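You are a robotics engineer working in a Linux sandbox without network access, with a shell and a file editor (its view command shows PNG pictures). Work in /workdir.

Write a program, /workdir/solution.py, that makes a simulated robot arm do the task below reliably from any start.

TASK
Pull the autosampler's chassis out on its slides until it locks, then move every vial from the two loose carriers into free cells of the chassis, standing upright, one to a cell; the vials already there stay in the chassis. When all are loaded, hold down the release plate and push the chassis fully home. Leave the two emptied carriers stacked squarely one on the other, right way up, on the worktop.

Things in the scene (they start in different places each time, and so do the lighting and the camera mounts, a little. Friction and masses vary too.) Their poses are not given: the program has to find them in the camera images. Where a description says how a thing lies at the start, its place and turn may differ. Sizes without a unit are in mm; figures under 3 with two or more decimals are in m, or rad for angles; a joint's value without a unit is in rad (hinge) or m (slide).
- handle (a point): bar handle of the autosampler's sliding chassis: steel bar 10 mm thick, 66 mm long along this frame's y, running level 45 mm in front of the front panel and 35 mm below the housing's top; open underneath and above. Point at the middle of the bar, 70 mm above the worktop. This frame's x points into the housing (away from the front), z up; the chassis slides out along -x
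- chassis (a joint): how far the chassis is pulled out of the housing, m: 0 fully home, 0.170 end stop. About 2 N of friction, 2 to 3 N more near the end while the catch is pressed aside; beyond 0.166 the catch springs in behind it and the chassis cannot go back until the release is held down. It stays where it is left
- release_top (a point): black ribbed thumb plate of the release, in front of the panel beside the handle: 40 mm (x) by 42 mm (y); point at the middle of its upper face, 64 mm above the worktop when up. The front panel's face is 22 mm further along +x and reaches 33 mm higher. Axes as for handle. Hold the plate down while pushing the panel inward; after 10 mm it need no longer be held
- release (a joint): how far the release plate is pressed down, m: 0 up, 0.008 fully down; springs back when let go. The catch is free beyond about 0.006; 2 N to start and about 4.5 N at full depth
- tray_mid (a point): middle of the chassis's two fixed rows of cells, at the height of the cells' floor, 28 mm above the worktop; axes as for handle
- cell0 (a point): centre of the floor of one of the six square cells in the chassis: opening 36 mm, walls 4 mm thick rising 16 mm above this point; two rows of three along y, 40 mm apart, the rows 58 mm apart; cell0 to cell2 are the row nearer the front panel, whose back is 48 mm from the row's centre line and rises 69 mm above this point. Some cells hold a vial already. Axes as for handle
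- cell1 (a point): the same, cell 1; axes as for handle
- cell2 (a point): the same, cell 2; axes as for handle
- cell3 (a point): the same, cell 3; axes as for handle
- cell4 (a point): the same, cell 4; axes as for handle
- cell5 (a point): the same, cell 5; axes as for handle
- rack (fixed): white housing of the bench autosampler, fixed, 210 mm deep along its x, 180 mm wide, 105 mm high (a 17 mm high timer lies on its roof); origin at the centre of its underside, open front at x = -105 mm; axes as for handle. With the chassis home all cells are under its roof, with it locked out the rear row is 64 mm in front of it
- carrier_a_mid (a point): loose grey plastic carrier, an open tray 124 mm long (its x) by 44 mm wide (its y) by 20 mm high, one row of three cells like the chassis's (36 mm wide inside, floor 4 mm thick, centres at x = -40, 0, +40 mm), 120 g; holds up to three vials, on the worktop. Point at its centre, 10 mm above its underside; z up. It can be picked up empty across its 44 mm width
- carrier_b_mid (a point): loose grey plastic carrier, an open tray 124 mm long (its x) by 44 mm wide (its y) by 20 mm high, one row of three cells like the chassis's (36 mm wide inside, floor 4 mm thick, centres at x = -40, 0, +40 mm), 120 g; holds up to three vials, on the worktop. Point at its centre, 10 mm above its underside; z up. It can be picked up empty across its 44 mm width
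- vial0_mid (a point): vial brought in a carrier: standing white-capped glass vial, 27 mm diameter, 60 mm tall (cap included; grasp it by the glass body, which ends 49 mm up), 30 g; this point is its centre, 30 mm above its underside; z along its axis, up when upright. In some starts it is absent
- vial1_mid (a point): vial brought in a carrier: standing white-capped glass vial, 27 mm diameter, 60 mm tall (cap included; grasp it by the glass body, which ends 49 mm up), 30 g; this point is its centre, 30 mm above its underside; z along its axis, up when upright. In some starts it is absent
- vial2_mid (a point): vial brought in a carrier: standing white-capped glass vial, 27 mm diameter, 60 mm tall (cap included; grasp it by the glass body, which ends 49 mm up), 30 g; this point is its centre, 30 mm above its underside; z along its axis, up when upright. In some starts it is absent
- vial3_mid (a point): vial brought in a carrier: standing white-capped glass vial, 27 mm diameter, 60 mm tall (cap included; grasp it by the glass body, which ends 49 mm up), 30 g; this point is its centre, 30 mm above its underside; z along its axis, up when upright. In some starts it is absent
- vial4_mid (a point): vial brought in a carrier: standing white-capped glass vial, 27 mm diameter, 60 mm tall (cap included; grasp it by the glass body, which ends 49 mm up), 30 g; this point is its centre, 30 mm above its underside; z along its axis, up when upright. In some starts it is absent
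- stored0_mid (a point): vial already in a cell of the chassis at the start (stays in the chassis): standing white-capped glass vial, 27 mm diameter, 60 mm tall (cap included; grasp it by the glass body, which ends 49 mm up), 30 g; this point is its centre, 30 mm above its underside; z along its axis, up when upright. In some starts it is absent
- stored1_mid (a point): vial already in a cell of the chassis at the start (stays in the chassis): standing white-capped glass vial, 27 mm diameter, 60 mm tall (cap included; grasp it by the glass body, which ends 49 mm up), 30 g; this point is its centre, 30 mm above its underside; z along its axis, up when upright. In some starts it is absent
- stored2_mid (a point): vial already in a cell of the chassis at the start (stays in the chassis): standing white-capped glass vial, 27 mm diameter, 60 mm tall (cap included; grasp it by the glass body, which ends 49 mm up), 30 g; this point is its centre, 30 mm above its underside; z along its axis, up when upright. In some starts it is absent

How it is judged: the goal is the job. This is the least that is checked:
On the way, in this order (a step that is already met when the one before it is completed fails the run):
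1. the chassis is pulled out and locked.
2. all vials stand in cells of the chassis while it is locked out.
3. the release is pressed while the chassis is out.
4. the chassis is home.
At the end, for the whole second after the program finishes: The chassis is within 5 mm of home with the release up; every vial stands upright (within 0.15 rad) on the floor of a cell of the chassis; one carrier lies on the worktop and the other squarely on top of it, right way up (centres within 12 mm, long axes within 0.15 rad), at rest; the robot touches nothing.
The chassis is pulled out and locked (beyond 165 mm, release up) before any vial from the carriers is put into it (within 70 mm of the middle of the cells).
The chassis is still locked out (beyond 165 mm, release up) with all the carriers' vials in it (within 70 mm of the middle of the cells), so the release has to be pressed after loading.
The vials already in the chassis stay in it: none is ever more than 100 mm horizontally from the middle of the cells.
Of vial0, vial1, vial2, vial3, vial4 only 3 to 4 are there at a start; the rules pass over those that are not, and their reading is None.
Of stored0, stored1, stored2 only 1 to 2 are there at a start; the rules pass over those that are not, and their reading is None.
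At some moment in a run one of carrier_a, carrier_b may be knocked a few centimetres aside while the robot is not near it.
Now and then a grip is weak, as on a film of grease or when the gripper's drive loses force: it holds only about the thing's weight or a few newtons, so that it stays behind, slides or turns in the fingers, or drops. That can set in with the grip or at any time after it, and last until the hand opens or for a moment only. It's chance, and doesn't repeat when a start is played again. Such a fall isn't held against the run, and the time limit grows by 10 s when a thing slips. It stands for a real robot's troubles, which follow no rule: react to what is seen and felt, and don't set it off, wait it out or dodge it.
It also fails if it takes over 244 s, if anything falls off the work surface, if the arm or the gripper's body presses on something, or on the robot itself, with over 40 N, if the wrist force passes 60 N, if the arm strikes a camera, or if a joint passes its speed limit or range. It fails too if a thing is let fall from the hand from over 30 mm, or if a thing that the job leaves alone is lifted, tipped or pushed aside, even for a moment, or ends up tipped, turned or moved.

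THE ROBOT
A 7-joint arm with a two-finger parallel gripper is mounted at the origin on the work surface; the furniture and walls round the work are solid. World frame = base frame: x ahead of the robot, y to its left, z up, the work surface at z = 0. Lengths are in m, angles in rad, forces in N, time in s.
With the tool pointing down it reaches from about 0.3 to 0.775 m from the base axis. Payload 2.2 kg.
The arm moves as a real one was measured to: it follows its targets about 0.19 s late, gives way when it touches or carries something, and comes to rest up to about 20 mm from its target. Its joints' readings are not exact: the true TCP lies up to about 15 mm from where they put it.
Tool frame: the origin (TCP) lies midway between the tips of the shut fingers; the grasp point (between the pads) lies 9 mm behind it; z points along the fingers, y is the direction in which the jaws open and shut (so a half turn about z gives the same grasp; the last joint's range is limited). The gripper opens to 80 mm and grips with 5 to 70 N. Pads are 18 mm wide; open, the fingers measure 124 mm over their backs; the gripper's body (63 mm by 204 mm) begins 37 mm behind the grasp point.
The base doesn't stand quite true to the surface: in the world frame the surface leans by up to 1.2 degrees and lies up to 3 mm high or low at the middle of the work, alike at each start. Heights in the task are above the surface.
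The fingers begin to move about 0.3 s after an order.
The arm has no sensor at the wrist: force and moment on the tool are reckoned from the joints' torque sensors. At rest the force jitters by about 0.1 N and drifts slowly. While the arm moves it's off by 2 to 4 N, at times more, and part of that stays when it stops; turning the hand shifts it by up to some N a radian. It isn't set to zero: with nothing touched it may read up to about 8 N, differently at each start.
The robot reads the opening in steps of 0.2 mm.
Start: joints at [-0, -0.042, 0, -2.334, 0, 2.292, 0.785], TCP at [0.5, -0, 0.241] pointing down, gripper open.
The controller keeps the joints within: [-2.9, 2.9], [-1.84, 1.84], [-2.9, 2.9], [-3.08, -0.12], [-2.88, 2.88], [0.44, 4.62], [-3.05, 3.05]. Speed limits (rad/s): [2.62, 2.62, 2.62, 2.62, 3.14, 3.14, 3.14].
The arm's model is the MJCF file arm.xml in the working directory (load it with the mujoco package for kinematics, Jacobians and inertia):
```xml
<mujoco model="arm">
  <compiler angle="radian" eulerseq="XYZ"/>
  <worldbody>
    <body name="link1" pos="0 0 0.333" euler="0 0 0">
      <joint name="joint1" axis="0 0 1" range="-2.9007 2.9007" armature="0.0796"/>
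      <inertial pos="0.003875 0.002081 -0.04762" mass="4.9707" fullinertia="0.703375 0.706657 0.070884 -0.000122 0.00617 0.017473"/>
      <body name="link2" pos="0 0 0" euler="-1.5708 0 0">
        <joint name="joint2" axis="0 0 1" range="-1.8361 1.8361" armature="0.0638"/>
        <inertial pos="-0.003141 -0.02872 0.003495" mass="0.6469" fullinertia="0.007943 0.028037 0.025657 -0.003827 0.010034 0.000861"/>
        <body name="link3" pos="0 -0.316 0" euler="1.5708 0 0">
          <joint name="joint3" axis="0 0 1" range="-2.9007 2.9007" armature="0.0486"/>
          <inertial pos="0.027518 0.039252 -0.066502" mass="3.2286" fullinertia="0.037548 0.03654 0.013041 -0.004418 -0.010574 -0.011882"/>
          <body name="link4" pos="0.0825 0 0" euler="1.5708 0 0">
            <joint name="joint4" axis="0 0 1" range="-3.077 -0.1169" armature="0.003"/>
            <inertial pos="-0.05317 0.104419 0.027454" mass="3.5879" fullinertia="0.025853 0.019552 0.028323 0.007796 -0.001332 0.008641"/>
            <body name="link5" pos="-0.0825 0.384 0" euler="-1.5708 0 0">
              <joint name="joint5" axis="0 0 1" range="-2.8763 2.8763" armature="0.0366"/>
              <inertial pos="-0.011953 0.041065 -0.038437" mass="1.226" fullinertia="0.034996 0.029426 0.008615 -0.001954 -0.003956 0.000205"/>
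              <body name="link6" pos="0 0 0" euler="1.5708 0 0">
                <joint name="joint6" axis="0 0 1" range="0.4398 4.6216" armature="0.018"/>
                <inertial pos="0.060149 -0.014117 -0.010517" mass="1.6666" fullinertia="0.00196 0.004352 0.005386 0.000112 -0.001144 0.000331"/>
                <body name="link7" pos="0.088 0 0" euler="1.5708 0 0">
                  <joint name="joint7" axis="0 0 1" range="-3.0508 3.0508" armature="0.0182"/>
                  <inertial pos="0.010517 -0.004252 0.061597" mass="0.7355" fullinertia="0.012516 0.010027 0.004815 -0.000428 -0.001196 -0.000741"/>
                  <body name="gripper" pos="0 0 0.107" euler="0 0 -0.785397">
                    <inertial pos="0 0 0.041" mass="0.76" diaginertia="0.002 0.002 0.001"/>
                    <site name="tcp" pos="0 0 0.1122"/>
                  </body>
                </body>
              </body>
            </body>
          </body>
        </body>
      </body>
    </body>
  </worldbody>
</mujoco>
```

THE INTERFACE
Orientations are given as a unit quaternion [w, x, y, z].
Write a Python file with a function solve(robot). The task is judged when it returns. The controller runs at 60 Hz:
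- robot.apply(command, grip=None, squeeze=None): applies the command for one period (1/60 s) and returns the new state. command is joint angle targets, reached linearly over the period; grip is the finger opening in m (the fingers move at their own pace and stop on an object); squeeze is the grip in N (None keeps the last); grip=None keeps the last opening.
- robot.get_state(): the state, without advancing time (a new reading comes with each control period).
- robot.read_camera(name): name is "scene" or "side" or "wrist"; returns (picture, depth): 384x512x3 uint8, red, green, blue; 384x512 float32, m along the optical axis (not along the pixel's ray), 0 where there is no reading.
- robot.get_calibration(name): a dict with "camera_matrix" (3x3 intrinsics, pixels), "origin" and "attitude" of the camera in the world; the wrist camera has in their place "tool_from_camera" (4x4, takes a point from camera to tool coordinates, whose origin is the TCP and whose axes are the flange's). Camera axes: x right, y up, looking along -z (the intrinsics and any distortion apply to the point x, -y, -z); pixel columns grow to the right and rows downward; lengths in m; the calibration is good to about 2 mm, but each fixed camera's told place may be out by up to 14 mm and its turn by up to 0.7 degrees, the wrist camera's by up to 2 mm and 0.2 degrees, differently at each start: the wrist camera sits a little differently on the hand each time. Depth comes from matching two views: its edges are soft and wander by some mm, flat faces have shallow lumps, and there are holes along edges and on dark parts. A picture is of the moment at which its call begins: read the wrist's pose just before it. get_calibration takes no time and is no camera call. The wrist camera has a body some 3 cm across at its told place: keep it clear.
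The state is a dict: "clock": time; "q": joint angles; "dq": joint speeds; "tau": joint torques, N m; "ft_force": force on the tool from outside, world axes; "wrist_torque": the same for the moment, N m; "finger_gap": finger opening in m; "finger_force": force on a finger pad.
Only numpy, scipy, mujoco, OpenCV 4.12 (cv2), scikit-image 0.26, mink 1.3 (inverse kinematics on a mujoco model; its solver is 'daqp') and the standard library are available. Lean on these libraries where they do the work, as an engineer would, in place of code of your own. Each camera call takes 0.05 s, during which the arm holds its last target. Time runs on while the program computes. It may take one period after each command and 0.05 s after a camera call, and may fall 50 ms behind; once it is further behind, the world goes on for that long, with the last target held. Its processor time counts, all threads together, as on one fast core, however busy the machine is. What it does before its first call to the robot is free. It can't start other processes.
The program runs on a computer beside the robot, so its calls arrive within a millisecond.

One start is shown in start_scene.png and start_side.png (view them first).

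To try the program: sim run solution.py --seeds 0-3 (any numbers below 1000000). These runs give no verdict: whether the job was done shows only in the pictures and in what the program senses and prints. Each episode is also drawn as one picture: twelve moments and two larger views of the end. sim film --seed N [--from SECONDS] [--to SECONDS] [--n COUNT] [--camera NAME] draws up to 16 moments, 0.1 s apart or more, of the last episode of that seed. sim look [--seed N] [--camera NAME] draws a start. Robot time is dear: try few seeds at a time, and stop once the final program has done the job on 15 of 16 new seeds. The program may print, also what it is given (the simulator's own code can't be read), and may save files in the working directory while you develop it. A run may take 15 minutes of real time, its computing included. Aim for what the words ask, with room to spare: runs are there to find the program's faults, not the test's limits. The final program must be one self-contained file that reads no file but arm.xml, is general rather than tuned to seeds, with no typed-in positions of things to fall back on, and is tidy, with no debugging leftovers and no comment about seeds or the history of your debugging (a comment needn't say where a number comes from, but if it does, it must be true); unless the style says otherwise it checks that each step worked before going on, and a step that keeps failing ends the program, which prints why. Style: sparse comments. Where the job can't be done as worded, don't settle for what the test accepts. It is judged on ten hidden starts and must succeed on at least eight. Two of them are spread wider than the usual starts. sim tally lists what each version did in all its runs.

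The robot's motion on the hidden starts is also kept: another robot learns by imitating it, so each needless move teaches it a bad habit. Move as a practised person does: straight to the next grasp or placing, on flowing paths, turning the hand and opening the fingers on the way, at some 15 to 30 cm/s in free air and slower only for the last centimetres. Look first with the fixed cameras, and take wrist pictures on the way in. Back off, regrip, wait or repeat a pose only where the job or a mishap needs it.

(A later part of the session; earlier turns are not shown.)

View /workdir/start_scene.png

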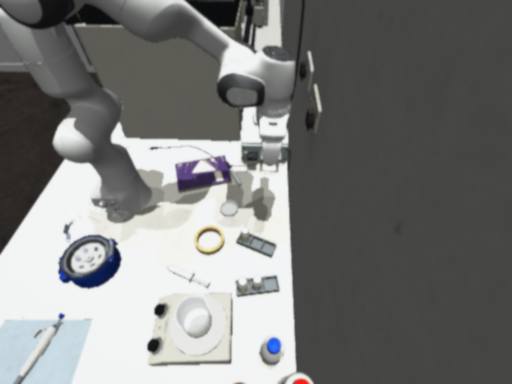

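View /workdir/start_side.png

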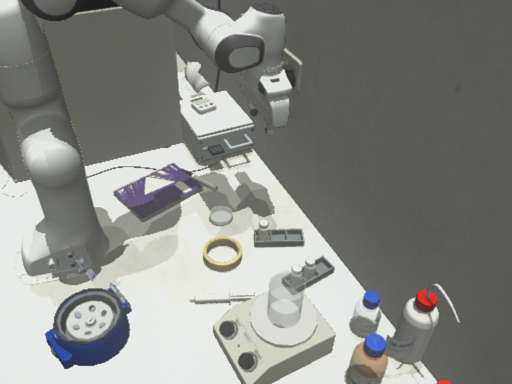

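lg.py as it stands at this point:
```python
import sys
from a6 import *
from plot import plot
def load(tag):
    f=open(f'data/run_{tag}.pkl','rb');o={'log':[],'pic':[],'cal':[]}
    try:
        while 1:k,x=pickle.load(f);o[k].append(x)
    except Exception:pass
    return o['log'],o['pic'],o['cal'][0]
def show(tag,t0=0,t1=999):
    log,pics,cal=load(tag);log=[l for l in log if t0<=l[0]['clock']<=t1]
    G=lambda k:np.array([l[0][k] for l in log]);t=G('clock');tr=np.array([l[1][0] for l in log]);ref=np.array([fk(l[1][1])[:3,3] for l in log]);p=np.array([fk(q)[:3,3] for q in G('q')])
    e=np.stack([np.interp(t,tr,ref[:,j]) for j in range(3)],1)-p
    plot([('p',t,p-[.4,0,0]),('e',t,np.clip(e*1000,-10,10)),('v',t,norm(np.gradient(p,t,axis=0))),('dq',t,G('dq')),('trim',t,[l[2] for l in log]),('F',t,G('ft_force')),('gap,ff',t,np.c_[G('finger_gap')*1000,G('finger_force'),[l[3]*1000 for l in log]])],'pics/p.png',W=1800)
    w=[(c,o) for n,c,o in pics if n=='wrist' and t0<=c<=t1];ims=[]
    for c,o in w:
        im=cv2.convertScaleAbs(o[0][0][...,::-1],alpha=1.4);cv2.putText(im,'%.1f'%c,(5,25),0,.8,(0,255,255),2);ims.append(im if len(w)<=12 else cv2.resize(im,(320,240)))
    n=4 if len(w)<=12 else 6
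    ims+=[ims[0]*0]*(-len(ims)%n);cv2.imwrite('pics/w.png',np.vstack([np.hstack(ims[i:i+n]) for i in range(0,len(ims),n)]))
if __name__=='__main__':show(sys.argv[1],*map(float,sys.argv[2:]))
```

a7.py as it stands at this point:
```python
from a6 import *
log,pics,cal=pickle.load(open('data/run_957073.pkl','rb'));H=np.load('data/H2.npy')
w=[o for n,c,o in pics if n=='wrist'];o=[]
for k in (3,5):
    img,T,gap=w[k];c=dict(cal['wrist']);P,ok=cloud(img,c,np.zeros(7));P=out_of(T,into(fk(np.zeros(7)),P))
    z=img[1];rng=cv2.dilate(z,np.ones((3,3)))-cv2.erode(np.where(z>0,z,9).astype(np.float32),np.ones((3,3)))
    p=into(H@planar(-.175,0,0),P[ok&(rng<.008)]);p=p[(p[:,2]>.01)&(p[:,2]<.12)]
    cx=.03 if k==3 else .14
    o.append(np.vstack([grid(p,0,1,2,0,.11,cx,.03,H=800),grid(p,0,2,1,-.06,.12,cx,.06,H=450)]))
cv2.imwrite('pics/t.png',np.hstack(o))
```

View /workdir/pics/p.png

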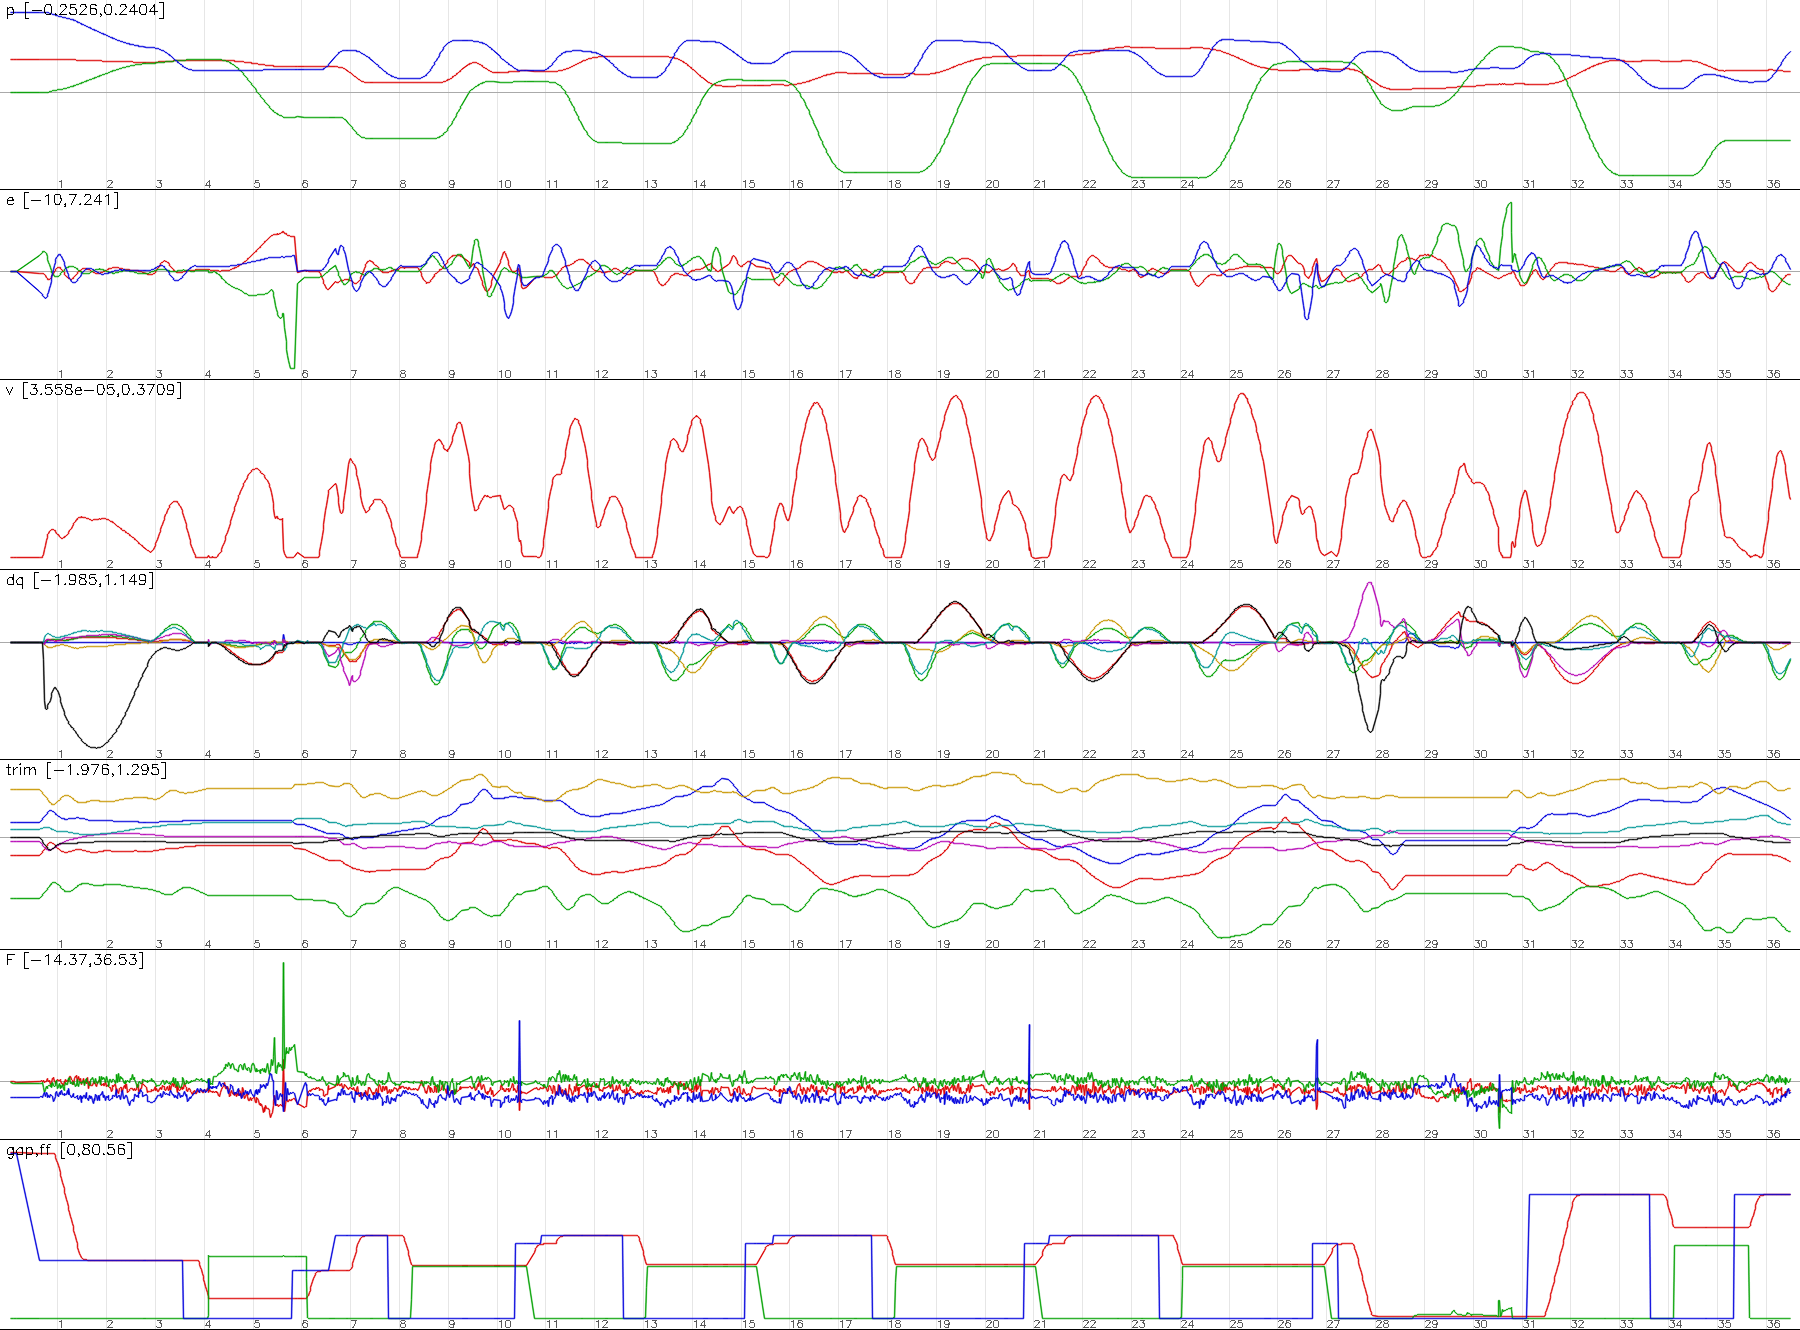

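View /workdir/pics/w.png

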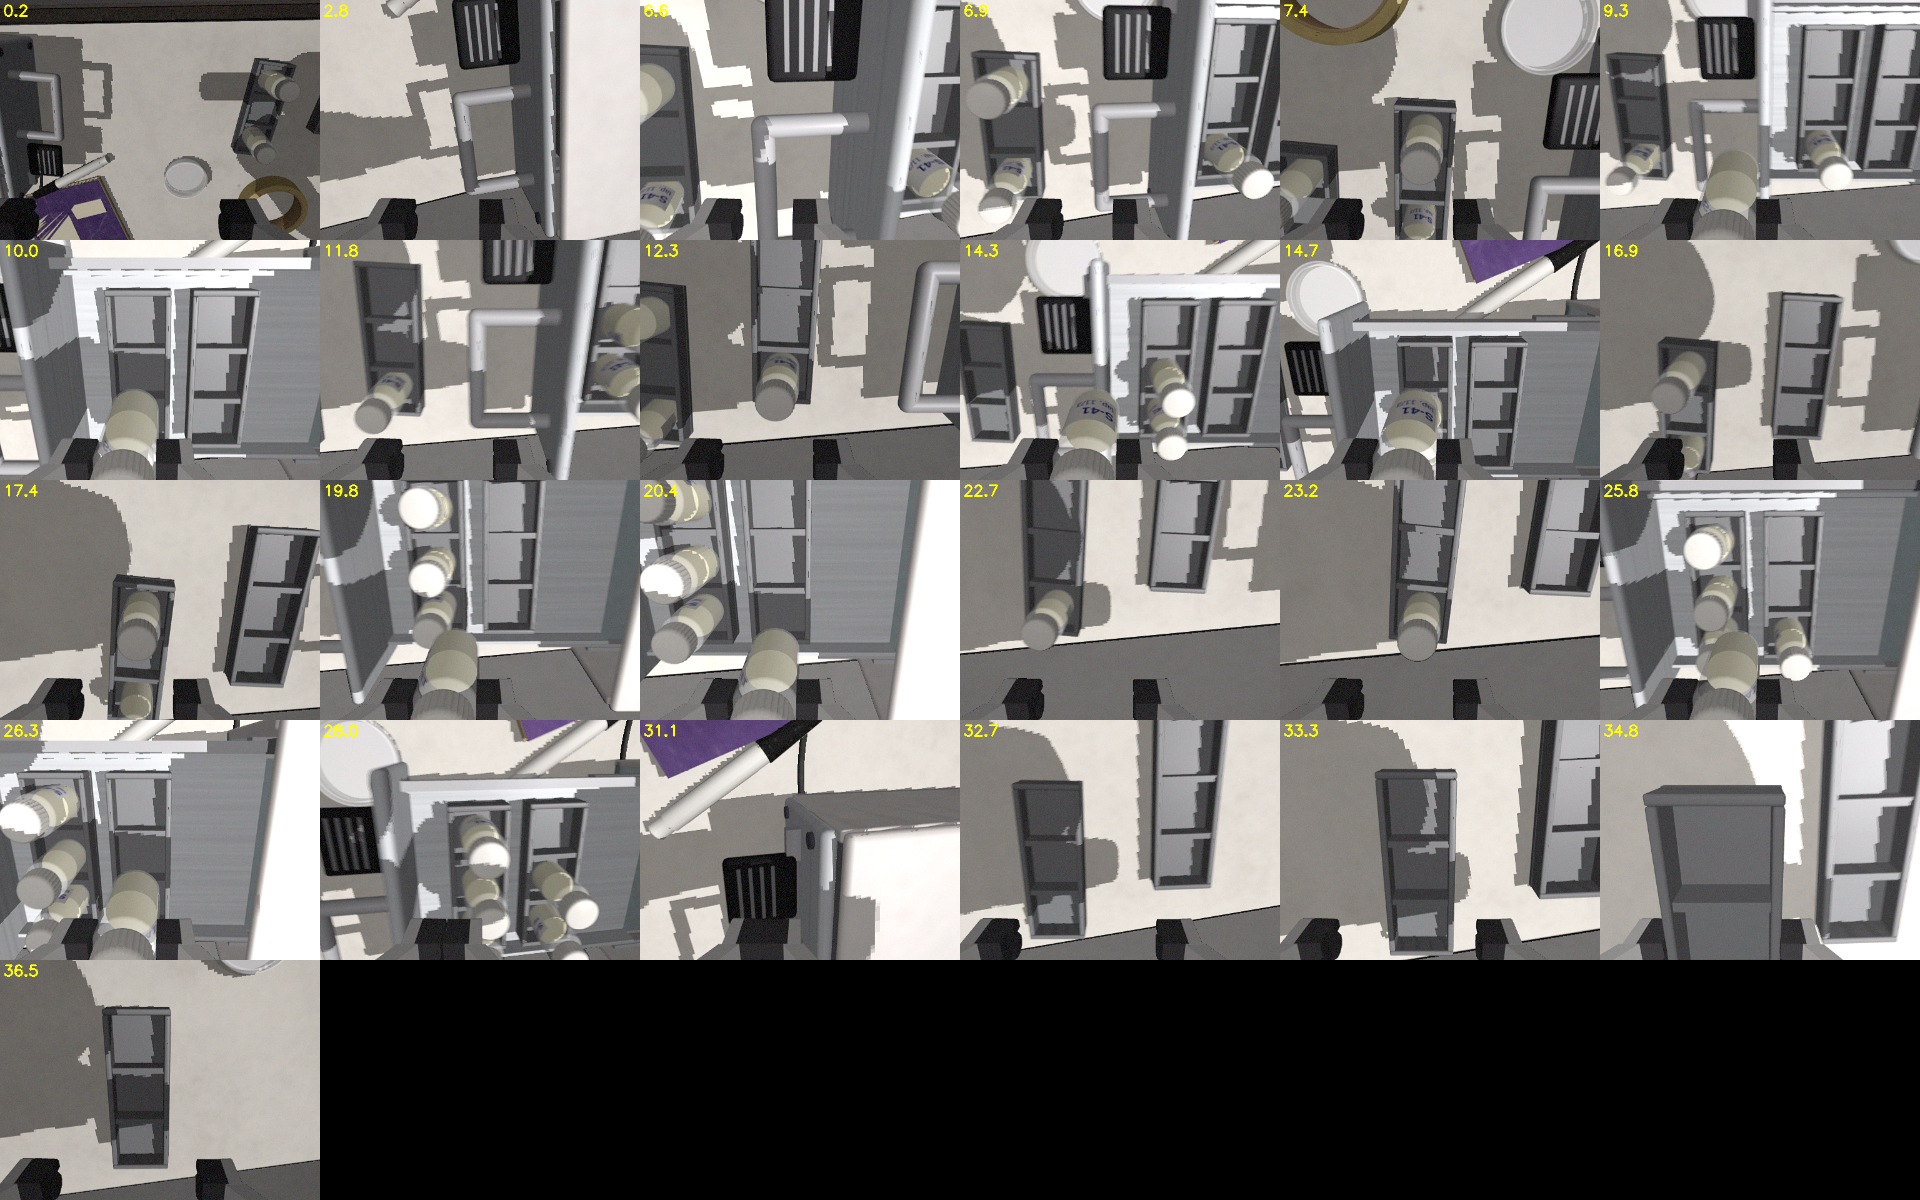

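```bash
cd /workdir; cat > t5.py <<'E'
from lg import *
for f in ['see']:exec(open(f'p_{f}.py').read())
log,pics,cal=load(2)
for l in log[::5]:
    if 28<l[0]['clock']<30:print('%.2f'%l[0]['clock'],fk(l[0]['q'])[:3,3],fk(l[1][1])[:3,3],l[0]['ft_force'],l[0]['q'])
w=[(c,o) for n,c,o in pics if n=='wrist'];K=cal['wrist']['camera_matrix'];M=cal['wrist']['tool_from_camera']
e=mount_error(out_of(M,unproject(w[0][1][0][1],K,1,.03)[0]),.08)
ims=[]
for c,o in w:
  if .02<o[2]<.027 and len(ims)<6:
    p=out_of(M,unproject(o[0][1],K,1,.035)[0])-e;p=p[abs(p[:,1])<.008];ims.append(grid(p*[1,1,-1],0,2,1,-.01,.01,0,-.01,W=300,H=700,s=6000))
cv2.imwrite('pics/t.png',np.hstack(ims))
E
python t5.py
```

View /workdir/pics/t.png

```text
28.11 [ 0.4203 -0.0304  0.1218] [ 0.4159 -0.0435  0.1206] [-2.9501 -2.752  -3.6966] [-0.0958  0.019   0.0003 -2.6569  0.4359  2.661  -2.7646]
28.19 [ 0.4157 -0.0414  0.1209] [ 0.412  -0.0507  0.1181] [-3.2577 -0.8966 -3.6254] [-0.1283  0.0166  0.0003 -2.6601  0.4675  2.6465 -2.824 ]
28.27 [ 0.412  -0.0486  0.1181] [ 0.41   -0.0525  0.113 ] [-3.0075 -2.5949 -3.6022] [-0.1498  0.0207  0.0003 -2.663   0.5011  2.642  -2.8764]
28.36 [ 0.4098 -0.0524  0.1129] [ 0.4096 -0.0511  0.1053] [-2.5406 -1.1616 -2.6509] [-0.1576  0.0333 -0.0007 -2.6655  0.5296  2.6521 -2.914 ]
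28.44 [ 0.4091 -0.0536  0.1053] [ 0.41   -0.0489  0.0957] [-1.1776 -0.8589 -4.9539] [-0.155   0.0554 -0.0008 -2.6657  0.5545  2.675  -2.9381]
28.52 [ 0.4091 -0.0525  0.0957] [ 0.4106 -0.0464  0.0857] [-3.651  -2.7231 -3.7996] [-0.1452  0.0849 -0.0008 -2.663   0.5841  2.7015 -2.96  ]
28.61 [ 0.4096 -0.049   0.0857] [ 0.412  -0.0434  0.0778] [-3.6465  0.0148 -5.1921] [-0.1293  0.1174 -0.0006 -2.6575  0.6201  2.7273 -2.9828]
28.69 [ 0.4107 -0.0445  0.0769] [ 0.4132 -0.041   0.0714] [-1.4043 -2.288  -4.426 ] [-0.1212  0.1473  0.0084 -2.6494  0.637   2.7475 -2.9878]
28.77 [ 0.412  -0.0406  0.07  ] [ 0.4141 -0.0394  0.0669] [-3.4999 -0.6988 -2.314 ] [-0.1224  0.172   0.023  -2.6411  0.6422  2.7627 -2.9857]
28.86 [ 0.4128 -0.0398  0.0655] [ 0.4146 -0.0387  0.0646] [-2.8235  0.1434 -0.8841] [-0.1277  0.1881  0.033  -2.6359  0.6437  2.7742 -2.9835]
28.94 [ 0.4129 -0.04    0.0639] [ 0.4147 -0.0385  0.0641] [-4.681   1.4269 -1.686 ] [-0.1334  0.1936  0.0383 -2.6337  0.6454  2.7758 -2.9835]
29.02 [ 0.4129 -0.0399  0.0639] [ 0.4147 -0.0382  0.0641] [-5.076   0.7394 -1.7387] [-0.1344  0.1937  0.0393 -2.6337  0.6454  2.7758 -2.9835]
29.11 [ 0.413  -0.0397  0.0639] [ 0.4147 -0.037   0.064 ] [-4.8759 -2.3298 -1.3051] [-0.1338  0.1937  0.0393 -2.6336  0.6476  2.7759 -2.9835]
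29.19 [ 0.4131 -0.0391  0.0639] [ 0.4148 -0.0342  0.0637] [-4.7085 -3.5566 -1.2943] [-0.1316  0.1937  0.039  -2.6337  0.6522  2.7767 -2.9835]
29.27 [ 0.4135 -0.0373  0.0639] [ 0.4149 -0.0294  0.0633] [-6.3197 -3.7591 -2.3817] [-0.1225  0.1941  0.0356 -2.6338  0.6589  2.7794 -2.9835]
29.36 [ 0.4139 -0.0335  0.0635] [ 0.4152 -0.0226  0.0626] [-5.104  -2.9896 -1.2831] [-0.1053  0.1949  0.0302 -2.6351  0.671   2.7848 -2.9835]
29.44 [ 0.4146 -0.0269  0.063 ] [ 0.4155 -0.0137  0.0617] [-5.1913 -4.6368  1.7778] [-0.0802  0.1965  0.0245 -2.6361  0.69    2.7922 -2.9835]
29.52 [ 0.4155 -0.0176  0.0623] [ 0.4158 -0.0028  0.0606] [-3.4902 -4.5403 -2.086 ] [-0.0474  0.1991  0.0181 -2.6362  0.7153  2.7999 -2.9835]
29.61 [ 0.4167 -0.0064  0.0618] [0.4163 0.0098 0.0592] [-2.9379 -3.7417  2.0704] [-0.0079  0.2017  0.0107 -2.6362  0.7458  2.8105 -2.9834]
29.69 [0.418  0.0072 0.0623] [0.4171 0.0239 0.06  ] [-1.3406 -5.1497 -1.7157] [ 0.0374  0.2023  0.0026 -2.6349  0.7813  2.8176 -2.9835]
29.77 [0.4192 0.0238 0.0636] [0.4182 0.0393 0.0639] [-2.3648 -3.9411 -3.0055] [ 0.0822  0.2008 -0.0006 -2.6332  0.8031  2.821  -2.97  ]
29.86 [0.42   0.0407 0.0666] [0.4193 0.0551 0.0691] [-2.203  -2.8841 -4.7177] [ 0.1226  0.1936 -0.0006 -2.6335  0.796   2.8227 -2.9241]
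29.94 [0.4202 0.0558 0.0695] [0.4204 0.0708 0.0735] [ 0.7516 -4.0795 -5.2797] [ 0.1575  0.1869 -0.0006 -2.6336  0.7772  2.8233 -2.8677]
```

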